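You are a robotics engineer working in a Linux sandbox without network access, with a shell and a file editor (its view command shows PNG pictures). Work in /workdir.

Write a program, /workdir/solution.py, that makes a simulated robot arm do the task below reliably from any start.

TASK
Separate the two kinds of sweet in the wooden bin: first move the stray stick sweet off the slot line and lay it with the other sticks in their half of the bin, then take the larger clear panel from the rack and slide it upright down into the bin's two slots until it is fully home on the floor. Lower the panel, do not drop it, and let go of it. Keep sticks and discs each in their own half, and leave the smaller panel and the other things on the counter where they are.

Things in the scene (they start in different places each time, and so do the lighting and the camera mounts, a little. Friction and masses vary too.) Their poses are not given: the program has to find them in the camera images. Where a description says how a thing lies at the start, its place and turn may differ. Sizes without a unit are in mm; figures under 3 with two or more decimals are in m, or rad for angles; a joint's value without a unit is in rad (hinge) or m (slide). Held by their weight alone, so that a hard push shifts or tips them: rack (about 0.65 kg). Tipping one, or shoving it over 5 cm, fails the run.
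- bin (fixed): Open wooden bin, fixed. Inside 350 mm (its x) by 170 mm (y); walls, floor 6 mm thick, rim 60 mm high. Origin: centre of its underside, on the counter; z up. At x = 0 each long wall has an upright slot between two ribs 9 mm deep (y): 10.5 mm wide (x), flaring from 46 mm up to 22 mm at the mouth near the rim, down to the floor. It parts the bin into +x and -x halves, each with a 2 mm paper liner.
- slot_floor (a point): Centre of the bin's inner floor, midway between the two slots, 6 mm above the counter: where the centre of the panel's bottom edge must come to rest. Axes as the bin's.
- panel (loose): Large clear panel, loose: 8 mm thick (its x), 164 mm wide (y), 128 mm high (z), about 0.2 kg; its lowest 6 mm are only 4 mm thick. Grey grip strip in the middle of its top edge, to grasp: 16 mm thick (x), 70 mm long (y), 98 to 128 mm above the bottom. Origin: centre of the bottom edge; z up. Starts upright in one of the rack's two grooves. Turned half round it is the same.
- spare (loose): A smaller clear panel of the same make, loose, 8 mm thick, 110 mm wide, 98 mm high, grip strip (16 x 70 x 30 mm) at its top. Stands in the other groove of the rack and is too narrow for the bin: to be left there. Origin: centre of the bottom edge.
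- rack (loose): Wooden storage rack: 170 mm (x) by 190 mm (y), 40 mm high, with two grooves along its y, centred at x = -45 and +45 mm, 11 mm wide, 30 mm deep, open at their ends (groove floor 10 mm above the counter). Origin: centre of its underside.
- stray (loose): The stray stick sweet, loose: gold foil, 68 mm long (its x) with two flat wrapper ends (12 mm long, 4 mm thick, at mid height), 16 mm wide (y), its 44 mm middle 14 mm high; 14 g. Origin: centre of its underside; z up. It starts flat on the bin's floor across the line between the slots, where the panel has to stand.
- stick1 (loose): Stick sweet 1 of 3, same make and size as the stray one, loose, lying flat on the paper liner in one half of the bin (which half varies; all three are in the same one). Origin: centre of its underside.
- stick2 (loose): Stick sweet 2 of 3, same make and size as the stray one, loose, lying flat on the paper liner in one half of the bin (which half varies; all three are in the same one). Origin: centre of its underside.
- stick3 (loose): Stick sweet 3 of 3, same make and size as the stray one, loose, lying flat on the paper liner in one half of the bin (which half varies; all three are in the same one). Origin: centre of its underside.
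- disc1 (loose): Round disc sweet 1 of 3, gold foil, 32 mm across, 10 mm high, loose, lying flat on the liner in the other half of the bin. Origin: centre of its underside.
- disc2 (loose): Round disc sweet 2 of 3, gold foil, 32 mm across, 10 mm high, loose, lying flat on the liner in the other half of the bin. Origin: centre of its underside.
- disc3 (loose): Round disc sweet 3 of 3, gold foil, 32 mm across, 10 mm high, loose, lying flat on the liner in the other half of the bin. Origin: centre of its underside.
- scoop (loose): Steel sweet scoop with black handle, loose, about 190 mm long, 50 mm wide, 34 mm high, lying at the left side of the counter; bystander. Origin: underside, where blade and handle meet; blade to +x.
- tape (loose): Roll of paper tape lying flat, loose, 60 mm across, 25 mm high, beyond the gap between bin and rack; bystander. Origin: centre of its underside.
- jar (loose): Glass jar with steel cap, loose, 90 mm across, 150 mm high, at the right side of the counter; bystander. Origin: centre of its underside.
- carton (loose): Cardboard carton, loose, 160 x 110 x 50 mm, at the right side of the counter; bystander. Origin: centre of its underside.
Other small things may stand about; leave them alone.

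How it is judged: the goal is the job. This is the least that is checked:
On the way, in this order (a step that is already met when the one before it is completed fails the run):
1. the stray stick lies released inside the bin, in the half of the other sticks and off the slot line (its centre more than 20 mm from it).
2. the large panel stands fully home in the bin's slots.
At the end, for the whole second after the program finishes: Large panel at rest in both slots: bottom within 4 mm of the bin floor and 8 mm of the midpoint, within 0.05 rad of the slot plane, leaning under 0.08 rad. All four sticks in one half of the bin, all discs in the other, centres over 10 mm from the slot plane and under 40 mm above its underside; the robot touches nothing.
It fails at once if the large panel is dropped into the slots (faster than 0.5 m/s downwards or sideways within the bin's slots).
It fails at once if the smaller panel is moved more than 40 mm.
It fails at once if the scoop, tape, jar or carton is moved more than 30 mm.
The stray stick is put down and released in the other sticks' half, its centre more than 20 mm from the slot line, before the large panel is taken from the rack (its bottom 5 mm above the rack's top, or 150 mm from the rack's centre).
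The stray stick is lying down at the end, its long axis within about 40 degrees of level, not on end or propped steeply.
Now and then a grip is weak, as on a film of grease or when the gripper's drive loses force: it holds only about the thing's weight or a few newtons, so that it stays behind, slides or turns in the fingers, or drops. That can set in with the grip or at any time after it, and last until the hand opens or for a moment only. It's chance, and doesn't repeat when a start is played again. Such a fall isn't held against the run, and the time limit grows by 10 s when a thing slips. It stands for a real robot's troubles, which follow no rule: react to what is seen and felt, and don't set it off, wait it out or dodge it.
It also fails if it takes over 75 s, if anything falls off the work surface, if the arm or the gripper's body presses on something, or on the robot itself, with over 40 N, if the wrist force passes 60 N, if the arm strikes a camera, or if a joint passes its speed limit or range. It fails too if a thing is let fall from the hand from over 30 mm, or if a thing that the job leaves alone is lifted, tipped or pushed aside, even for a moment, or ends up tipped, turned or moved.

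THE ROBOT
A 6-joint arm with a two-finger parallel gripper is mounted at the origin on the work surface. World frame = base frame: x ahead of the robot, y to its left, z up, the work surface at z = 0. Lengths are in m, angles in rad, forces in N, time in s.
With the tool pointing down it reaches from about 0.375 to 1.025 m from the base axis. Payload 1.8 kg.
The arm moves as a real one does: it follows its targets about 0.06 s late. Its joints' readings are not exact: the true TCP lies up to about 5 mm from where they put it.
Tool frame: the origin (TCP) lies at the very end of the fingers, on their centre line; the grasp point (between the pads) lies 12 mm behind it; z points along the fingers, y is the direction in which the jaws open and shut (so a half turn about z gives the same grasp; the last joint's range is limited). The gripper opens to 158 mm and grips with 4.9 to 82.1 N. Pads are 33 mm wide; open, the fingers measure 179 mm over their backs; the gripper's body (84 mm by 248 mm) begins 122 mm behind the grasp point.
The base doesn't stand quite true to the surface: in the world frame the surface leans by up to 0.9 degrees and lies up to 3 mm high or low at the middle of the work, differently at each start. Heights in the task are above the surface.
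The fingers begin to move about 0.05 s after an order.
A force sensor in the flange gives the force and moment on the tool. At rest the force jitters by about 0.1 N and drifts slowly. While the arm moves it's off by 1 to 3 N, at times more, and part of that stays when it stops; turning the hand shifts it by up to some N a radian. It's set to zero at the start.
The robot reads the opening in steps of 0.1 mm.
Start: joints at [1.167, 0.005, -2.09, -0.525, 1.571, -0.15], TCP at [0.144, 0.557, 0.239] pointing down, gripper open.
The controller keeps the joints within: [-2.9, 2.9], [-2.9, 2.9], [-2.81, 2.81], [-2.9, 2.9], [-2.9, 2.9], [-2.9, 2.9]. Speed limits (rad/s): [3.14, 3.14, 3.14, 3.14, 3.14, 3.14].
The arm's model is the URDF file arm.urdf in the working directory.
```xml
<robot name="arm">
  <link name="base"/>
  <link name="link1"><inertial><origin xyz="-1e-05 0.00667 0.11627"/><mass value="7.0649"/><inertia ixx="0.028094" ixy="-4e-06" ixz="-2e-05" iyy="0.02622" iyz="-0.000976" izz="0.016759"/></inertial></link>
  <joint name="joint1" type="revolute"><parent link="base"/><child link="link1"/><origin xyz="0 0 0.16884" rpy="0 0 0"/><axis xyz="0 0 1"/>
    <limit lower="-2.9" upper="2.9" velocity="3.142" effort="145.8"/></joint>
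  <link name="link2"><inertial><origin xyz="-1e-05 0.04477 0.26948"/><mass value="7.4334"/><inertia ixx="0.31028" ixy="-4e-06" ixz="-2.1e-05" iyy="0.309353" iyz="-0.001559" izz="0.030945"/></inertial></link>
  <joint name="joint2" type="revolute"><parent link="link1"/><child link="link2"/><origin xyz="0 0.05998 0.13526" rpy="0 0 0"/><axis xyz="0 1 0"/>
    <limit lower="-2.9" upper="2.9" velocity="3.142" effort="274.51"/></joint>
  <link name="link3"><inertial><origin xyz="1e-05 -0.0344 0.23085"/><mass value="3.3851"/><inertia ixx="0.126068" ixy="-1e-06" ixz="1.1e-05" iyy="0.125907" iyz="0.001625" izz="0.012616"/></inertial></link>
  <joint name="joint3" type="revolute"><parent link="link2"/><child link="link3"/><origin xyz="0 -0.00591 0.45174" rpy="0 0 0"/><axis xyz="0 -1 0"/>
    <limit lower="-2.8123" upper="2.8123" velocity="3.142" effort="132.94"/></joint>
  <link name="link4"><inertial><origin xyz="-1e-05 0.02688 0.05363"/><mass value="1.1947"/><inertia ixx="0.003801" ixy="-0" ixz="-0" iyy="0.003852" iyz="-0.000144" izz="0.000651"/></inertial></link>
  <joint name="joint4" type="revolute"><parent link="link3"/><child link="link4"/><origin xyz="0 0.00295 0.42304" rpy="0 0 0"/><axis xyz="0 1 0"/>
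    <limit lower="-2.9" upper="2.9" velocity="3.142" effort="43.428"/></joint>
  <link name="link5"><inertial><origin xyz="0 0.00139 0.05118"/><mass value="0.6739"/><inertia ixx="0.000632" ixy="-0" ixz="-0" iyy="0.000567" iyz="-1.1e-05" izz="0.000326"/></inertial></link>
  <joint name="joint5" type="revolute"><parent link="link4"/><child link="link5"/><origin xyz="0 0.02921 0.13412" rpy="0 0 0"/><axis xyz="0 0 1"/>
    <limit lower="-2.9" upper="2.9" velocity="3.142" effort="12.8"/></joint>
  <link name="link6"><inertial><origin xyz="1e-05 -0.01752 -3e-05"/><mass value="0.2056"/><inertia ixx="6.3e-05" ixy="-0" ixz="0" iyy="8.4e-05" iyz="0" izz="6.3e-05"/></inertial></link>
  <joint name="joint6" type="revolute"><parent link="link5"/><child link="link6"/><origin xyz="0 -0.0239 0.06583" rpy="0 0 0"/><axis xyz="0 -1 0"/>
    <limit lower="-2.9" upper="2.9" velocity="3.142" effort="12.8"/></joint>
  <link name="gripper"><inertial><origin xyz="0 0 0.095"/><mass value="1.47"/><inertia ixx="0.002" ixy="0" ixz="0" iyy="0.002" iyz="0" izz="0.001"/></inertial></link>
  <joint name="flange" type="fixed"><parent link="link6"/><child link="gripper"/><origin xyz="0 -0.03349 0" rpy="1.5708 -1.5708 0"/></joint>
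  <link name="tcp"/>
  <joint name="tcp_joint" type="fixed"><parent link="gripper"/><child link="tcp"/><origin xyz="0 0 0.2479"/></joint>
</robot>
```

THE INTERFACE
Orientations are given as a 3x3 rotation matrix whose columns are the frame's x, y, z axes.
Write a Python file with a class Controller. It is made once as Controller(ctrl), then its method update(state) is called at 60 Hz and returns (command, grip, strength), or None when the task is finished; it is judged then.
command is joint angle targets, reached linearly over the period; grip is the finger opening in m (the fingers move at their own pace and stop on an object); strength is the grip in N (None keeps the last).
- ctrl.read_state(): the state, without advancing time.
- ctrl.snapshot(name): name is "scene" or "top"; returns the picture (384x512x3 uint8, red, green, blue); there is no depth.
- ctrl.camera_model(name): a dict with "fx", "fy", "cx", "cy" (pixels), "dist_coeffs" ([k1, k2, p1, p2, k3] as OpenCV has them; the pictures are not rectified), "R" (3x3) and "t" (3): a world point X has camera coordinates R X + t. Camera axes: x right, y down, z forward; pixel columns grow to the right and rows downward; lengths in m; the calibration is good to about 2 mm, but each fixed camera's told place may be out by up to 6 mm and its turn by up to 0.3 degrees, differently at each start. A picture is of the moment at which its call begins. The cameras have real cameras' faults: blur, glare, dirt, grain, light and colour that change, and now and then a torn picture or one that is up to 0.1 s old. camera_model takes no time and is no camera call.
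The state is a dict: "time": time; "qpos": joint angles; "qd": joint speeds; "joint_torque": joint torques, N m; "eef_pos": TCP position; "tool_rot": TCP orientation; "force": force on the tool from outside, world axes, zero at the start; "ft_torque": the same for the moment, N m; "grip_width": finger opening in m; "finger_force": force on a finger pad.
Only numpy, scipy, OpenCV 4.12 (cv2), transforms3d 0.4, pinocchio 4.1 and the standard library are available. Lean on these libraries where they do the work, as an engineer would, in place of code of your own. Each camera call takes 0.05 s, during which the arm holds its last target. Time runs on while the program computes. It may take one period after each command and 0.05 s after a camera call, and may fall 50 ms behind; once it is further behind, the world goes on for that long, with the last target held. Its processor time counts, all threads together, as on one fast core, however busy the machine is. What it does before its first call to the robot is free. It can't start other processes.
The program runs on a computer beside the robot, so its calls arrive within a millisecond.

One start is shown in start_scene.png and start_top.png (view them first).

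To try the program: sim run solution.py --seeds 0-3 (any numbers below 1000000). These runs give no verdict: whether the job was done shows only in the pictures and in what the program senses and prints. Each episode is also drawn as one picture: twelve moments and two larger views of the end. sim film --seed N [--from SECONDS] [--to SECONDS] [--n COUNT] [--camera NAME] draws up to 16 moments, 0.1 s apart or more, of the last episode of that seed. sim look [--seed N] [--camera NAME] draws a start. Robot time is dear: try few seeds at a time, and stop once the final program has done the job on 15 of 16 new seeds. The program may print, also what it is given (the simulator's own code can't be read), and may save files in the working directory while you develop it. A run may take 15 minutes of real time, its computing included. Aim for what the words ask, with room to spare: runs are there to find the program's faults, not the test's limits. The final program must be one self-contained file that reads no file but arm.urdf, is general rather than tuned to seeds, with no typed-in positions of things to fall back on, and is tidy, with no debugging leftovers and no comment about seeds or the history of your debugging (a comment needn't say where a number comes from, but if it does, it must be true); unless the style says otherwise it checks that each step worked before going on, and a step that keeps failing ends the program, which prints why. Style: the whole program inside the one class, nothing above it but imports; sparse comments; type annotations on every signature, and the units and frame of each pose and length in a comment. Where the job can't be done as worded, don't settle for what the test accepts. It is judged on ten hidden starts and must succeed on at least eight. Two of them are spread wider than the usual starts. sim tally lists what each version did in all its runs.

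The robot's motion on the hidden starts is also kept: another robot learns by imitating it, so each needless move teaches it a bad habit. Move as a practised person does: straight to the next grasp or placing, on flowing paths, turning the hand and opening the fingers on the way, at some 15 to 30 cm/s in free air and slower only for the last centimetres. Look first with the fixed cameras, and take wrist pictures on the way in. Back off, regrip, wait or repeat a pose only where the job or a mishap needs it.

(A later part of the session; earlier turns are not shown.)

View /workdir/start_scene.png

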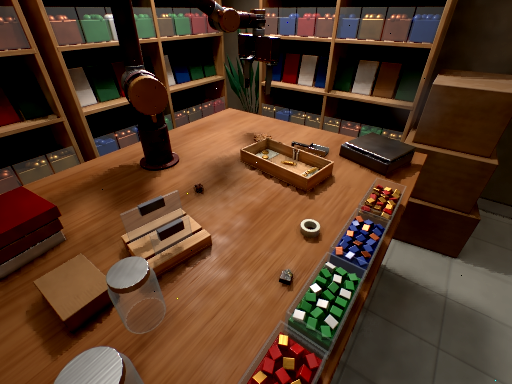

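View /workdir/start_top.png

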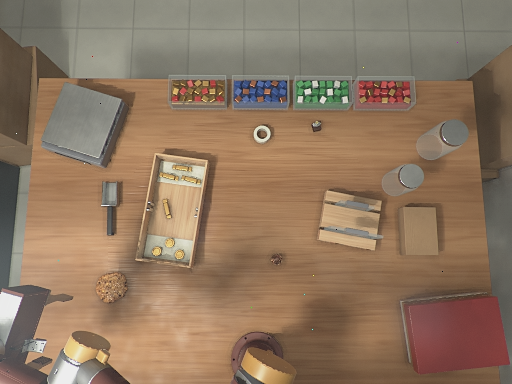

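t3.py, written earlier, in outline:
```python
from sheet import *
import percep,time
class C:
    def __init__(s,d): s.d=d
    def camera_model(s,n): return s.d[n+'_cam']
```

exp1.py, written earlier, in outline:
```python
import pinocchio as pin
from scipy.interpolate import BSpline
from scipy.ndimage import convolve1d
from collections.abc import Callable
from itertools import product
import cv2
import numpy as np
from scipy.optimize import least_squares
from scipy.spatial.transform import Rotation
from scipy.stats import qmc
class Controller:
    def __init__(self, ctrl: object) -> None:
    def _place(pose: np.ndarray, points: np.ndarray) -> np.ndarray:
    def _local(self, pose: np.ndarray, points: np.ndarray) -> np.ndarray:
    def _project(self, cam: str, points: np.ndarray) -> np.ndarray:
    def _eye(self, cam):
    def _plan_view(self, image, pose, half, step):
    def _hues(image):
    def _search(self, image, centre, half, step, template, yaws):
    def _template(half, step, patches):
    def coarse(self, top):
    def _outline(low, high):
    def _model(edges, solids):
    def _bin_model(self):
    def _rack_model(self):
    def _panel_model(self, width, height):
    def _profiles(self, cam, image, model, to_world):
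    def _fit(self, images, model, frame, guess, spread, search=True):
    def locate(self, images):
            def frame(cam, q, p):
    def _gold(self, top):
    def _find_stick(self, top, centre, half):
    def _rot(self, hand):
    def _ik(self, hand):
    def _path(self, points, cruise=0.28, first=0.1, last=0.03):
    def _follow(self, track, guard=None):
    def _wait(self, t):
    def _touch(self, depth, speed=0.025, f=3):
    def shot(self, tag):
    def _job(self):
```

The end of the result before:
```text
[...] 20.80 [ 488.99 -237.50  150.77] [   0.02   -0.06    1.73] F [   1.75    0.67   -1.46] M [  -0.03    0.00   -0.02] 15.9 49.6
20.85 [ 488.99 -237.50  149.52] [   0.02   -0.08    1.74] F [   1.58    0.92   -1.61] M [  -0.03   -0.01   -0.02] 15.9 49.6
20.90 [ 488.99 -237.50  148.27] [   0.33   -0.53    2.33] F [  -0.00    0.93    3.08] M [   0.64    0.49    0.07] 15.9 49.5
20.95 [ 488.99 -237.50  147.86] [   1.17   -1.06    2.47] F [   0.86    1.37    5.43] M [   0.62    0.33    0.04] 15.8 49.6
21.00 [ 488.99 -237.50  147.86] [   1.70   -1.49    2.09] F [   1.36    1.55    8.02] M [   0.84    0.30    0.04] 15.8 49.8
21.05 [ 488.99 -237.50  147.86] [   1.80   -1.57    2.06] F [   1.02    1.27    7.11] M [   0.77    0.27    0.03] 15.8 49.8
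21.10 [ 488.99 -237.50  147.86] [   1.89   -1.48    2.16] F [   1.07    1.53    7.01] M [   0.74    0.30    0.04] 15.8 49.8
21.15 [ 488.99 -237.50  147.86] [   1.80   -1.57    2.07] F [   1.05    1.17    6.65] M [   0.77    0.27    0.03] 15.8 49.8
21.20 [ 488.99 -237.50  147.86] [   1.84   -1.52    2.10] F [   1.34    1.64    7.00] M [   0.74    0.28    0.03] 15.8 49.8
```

```bash
cd /workdir; cat > t7.py <<'E'
from t3 import *
import exp1
T=[]
for i in (0,1):
    r=pickle.load(open(f'data/r{i}.pkl','rb'));c=exp1.Controller(C({k+'_cam':v for k,v in r['cams'].items()}))
    for cam in('top','scene'):
        for tag in('closed','released','gripped'):
            ims,st=r['pics'][tag];W=lambda p:np.array(p)@st['tool_rot'].T+st['eef_pos'];ce=c._project(cam,W([0,0,-.17]));k=4.5
            M=np.array([[k,0,300-k*ce[0]],[0,k,240-k*ce[1]]]);o=cv2.warpAffine(ims[cam][...,::-1].copy(),M,(600,480),flags=cv2.INTER_CUBIC)
            for e in c._outline((-.042,-.124,-.235),(.042,.124,-.134)):
                p=(c._project(cam,W(e))*k+M[:,2]).astype(int);cv2.line(o,tuple(p[0]),tuple(p[1]),(0,255,0),1)
            T.append(o)
cv2.imwrite('z.png',np.vstack([np.hstack(T[k:k+3]) for k in range(0,12,3)]))
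# joint dynamics
import pinocchio as pin
c.arm = pin.buildModelFromUrdf("arm.urdf"); c.data = c.arm.createData(); c.tcp = c.arm.getFrameId("tcp");c.q=r['log'][0][0]['qpos']
Q=[]
for s,h in r['log']: c.q=c._ik(h);Q.append(c.q)
Q=np.array(Q);t=np.array([s['time'] for s,h in r['log']]);q=np.array([s['qpos'] for s,h in r['log']])
from scipy.signal import savgol_filter as sg
m=(t>1.5)&(t<4.8)|(t>10.6)&(t<13.4)|(t>16.4)&(t<19.2)
for j in range(6):
    Qd=np.interp(t-.085,t,Q[:,j]);v=sg(Qd,9,3,deriv=1)*60;a=sg(Qd,9,3,deriv=2)*3600
    A=np.c_[v,a,np.sign(v)*(abs(v)>.005)][m];y=(q[:,j]-Qd)[m];x=np.linalg.lstsq(A,y,rcond=None)[0];print(j,x.round(5),y.std().round(5),(y-A@x).std().round(5))
E
python3 t7.py
```

View /workdir/z.png

```text
0 [ 0.00754 -0.00038 -0.00275] 0.00288 0.0026
1 [ 0.00691 -0.00176 -0.00193] 0.00214 0.00143
2 [-0.03089  0.0011  -0.00059] 0.00472 0.004
3 [ 0.00782  0.0009  -0.00342] 0.00461 0.00393
4 [0.59972 0.31065 0.     ] 0.00065 0.00057
5 [ 0.00993  0.00056 -0.0006 ] 0.00414 0.00064
```

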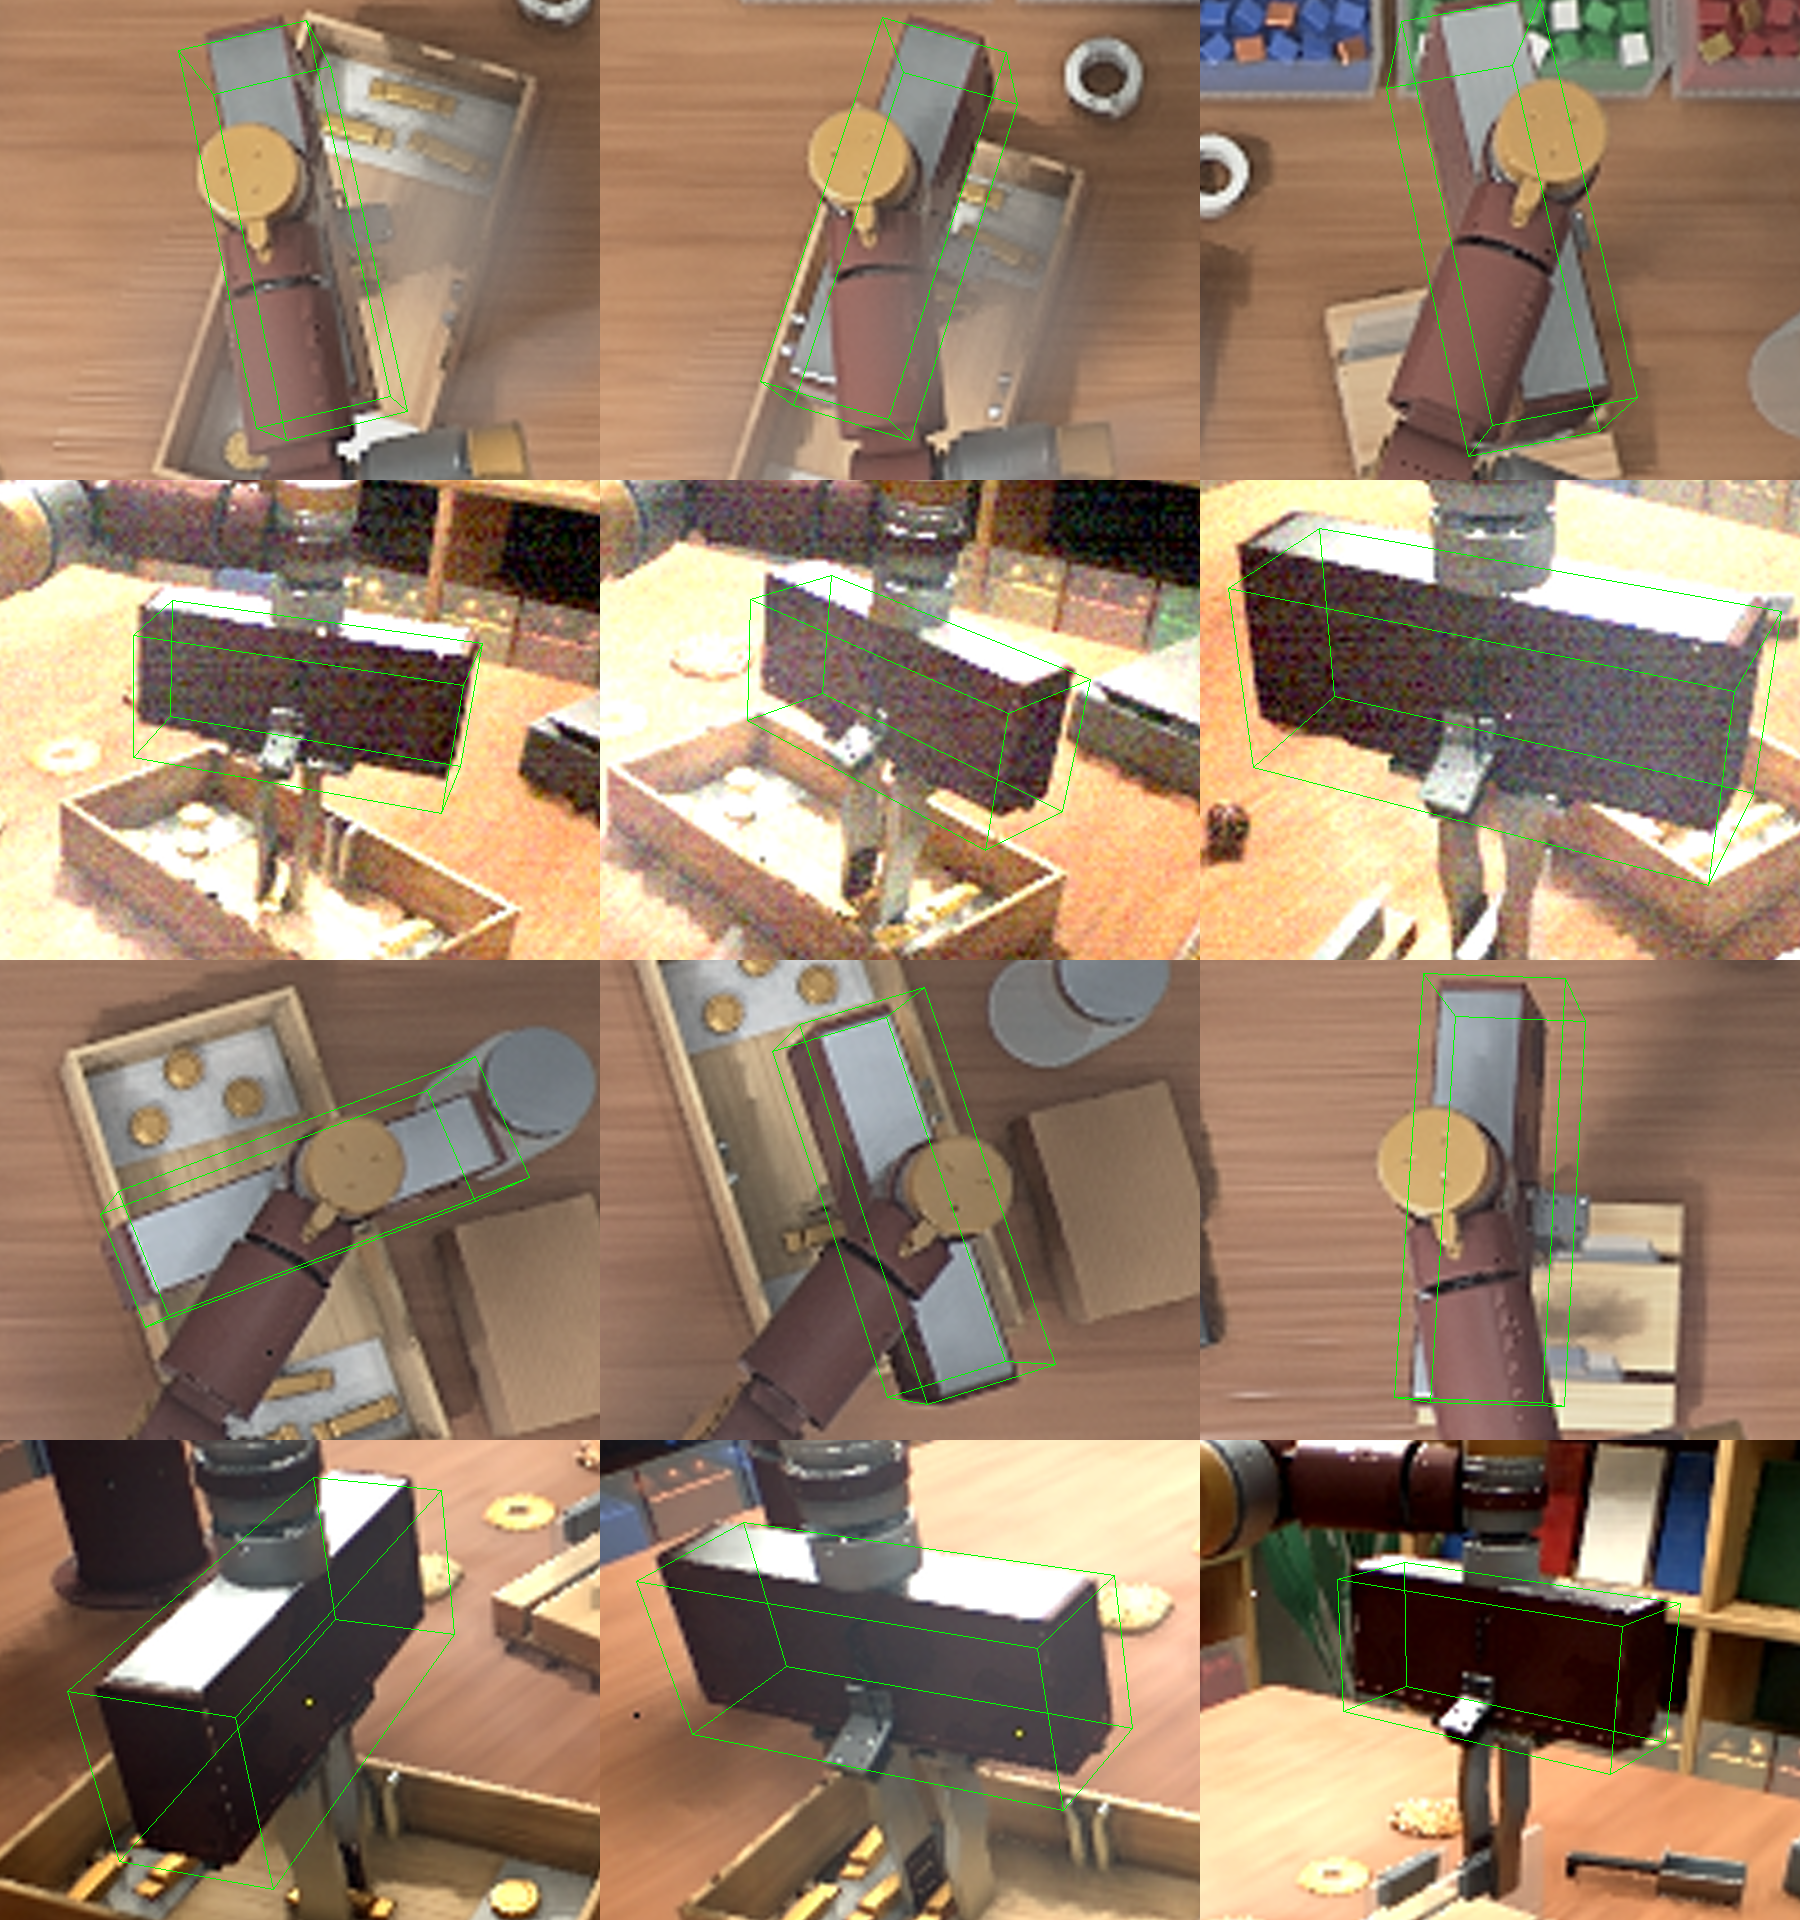

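```bash
cd /workdir; cat > t8.py <<'E'
from t3 import *
import exp1
import pinocchio as pin
for i in (0,1):
    r=pickle.load(open(f'data/r{i}.pkl','rb'));c=exp1.Controller(C({k+'_cam':v for k,v in r['cams'].items()}))
    for tag in('above_stick','closed','released','above_panel','gripped','above_slot','down','end'):
        ims,st=r['pics'][tag];W=lambda p:np.array(p)@st['tool_rot'].T+st['eef_pos']
        ed=[(np.array([x,s*.05,-.245]),np.array([x,s*.112,-.245])) for x in(-.027,.027) for s in(-1,1)]+[(np.array([-.025,y,-.245]),np.array([.025,y,-.245])) for y in(-.114,.114)]
        m=c._model(ed,[((0,0,0),(.001,.001,.001))])
        f=lambda cam,q,p:W(np.array(p)*[1+q[2]/.027,1+q[3]/.114,1])+[q[0],q[1],0]
        im=c._hues(ims['top'].astype(np.float32));im=np.dstack([im,im[...,:1]])*100+100
        q,s=c._fit({'top':im},m,f,(0,0,0,0),(.012,.012,.002,.003))
        print(i,tag,(q*1e3).round(1),round(s,2))
    b=r['pics']['r']['bin']['top'];ims,st=r['pics']['released']
    sc,p=c._find_stick(r['pics']['gripped'][0]['top'].astype(np.float32),np.r_[st['eef_pos'][:2],b[2]+.017,b[3]],(.02,.02));print('stick',sc,(p[:3]-st['eef_pos'])*1e3,p[3]-b[3],b)
c.arm = pin.buildModelFromUrdf("arm.urdf"); c.data = c.arm.createData(); c.tcp = c.arm.getFrameId("tcp");c.q=r['log'][0][0]['qpos']
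Q=[]
for s,h in r['log']: c.q=c._ik(h);Q.append(c.q)
Q=np.array(Q);t=np.array([s['time'] for s,h in r['log']]);q=np.array([s['qpos'] for s,h in r['log']])
im=np.full((1200,1900,3),255,np.uint8)
for j in range(6):
    Qd=np.interp(t-.078,t,Q[:,j])
    for y,k,col in((q[:,j]-Qd,8000,(0,0,255)),(np.gradient(Qd,t),80,(255,0,0)),(t*0,1,(0,0,0))):
        cv2.polylines(im,[np.c_[t*95,100+200*j-y*k].astype(np.int32)],False,col)
cv2.imwrite('z.png',im)
E
python3 t8.py
```

View /workdir/z.png

```text
0 above_stick [ 8.1 -0.1 -3.5  0.5] 0.43
0 closed [ 7.8 -0.  -3.5  0.5] 0.43
0 released [ 4.  -1.1 -2.9  4.1] 0.56
0 above_panel [ 3.1 -2.4 -2.1  3.8] 0.54
0 gripped [ 2.9 -2.2 -2.1  3.7] 0.54
0 above_slot [ 4.8 -0.9 -3.   4. ] 0.53
0 down [ 4.7 -0.9 -3.1  4. ] 0.52
0 end [ 5.  -0.8 -2.9  4.1] 0.53
stick 0.7276532053947449 [ 1.43509722 -0.43645843  7.62812122] -1.5707963267948966 [ 0.55591395  0.17460581  0.00528336 -0.29524294]
1 above_stick [-8.1  8.3 -1.2  3.5] 0.54
1 closed [-6.3  9.5 -3.4  3.5] 0.62
1 released [-6.2  9.5 -3.3  4. ] 0.68
1 above_panel [-0.5  5.3 -3.2 -0.2] 0.42
1 gripped [-1.   5.6 -3.1 -0. ] 0.47
1 above_slot [-5.7  8.3 -3.4  3.4] 0.68
1 down [-5.9  8.4 -3.3  3.5] 0.68
1 end [-5.5  8.  -3.4  3.3] 0.69
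stick 0.9500488042831421 [-10.08228097  13.79665215   0.5097195 ] -1.5707963267948966 [ 0.48898628 -0.23749759 -0.00554809  0.27231401]
```

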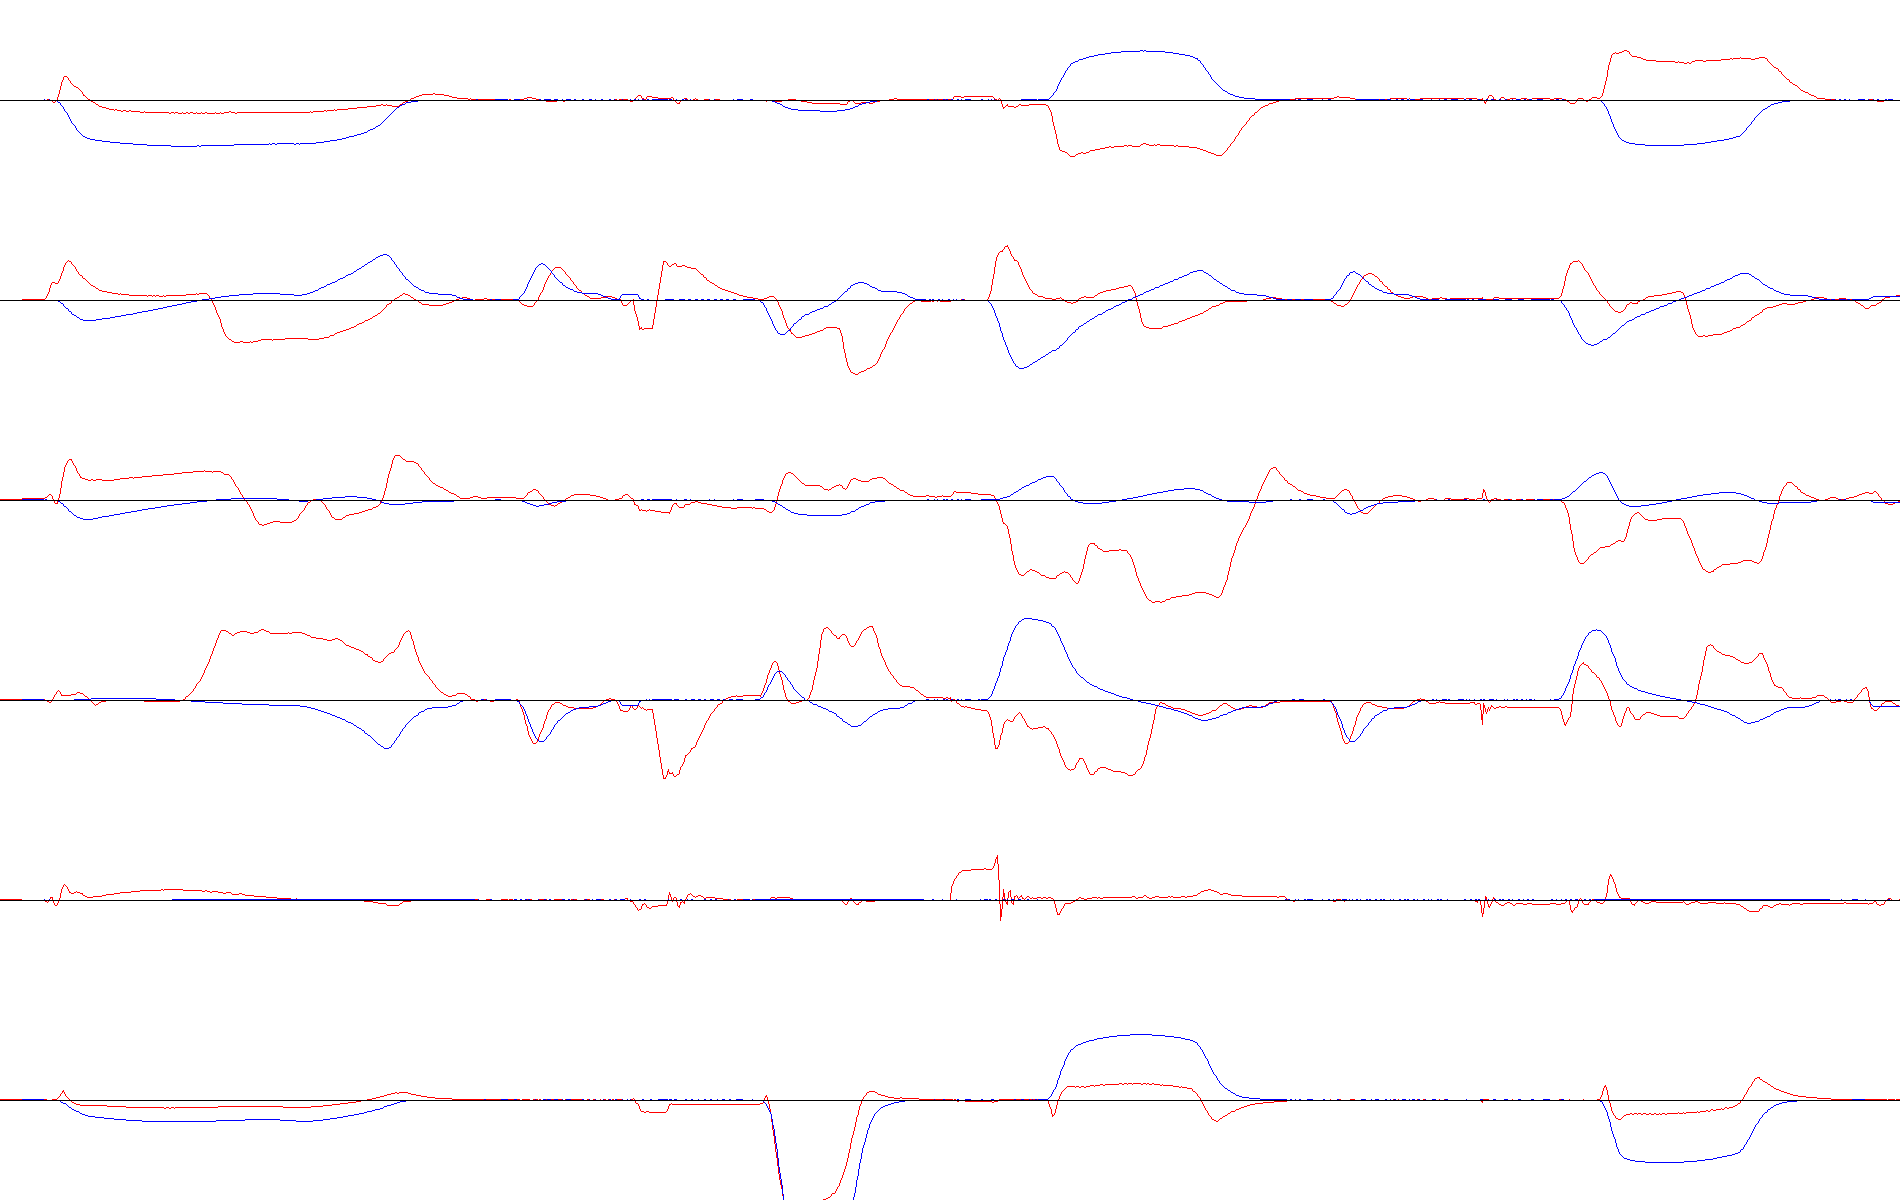

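```bash
cd /workdir; cat > t9.py <<'E'
from t3 import *
import exp1
T=[]
for i in range(20):
    d=load(i);c=exp1.Controller(C(d))
    for n in('top','scene'):
        g=[np.log(a.astype(np.float32).mean(2)+10) for a in d[n]];g=[a-cv2.GaussianBlur(a,(0,0),4) for a in g]
        for k in (1,2):
            sh=[cv2.phaseCorrelate(g[0][r:r+48].copy(),g[k][r:r+48].copy())[0] for r in range(0,384,48)]
            if np.abs(sh).max()>.25: print('shift',i,n,k,np.round(sh,1).T)
    ims={n:np.mean(d[n],0).astype(np.float32) for n in('top','scene')}
    r=c.locate(ims);b=r['bin']['top']
    sc,st=c._find_stick(ims["top"], b + [0, 0, 0.017, 0], (0.065, 0.06))
    h=c._hues(ims['top'])[...,0].copy()
    t=np.zeros((31,31),np.float32);cv2.circle(t,(15,15),11,1,-1)
    s,j=c._search(h,np.r_[st[:2],.15,st[3]+np.pi/2],(.22,.22),.004,t,[0])
    print(i,round(s,2),c._local(np.r_[st[:3],st[3]+np.pi/2],j[:3]).round(3),c._local(b,j[:3]).round(3))
E
python3 t9.py
```

```text
0 0.59 [-0.116  0.064  0.128] [-0.136  0.012  0.145]
1 0.81 [-0.192 -0.02   0.139] [ 0.046 -0.199  0.156]
2 0.6 [-0.036 -0.072  0.128] [ 0.095 -0.058  0.145]
3 0.61 [-0.22  -0.096  0.134] [ 0.155 -0.16   0.151]
4 0.63 [-0.008  0.2    0.137] [-0.051  0.194  0.154]
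shift 5 top 2 [[ 0.   0.  -0.  -0.  -0.   0.   0.3  0.1]
 [-0.   0.   0.  -0.   0.  -0.  -0.  -0. ]]
5 0.77 [-0.176 -0.096  0.143] [ 0.106 -0.169  0.16 ]
6 0.72 [-0.212  0.192  0.131] [-0.222 -0.203  0.148]
shift 7 top 2 [[ 0.   0.   0.   0.   0.   0.1  0.3  0.3]
 [ 0.  -0.   0.  -0.   0.  -0.   0.   0. ]]
7 0.57 [-0.072  0.104  0.134] [-0.146  0.046  0.151]
8 0.66 [ 0.156 -0.112  0.132] [0.048 0.159 0.149]
9 0.82 [-0.176 -0.076  0.132] [ 0.088 -0.189  0.149]
10 0.58 [-0.112 -0.016  0.133] [ 0.091 -0.054  0.15 ]
11 0.7 [ 0.212 -0.08   0.136] [-0.01   0.205  0.153]
12 0.59 [0.032 0.12  0.132] [-0.145  0.055  0.149]
13 0.59 [-0.068  0.092  0.132] [-0.14   0.045  0.149]
14 0.81 [-0.22   0.052  0.13 ] [ 0.029 -0.228  0.147]
15 0.61 [-0.052  0.192  0.134] [-0.019  0.205  0.151]
16 0.7 [-0.22  -0.22   0.127] [ 0.305 -0.067  0.144]
17 0.7 [-0.184  0.208  0.13 ] [-0.289 -0.09   0.147]
18 0.56 [-0.06   0.004  0.135] [ 0.078 -0.025  0.152]
19 0.77 [-0.116 -0.22   0.142] [ 0.192 -0.163  0.159]
```

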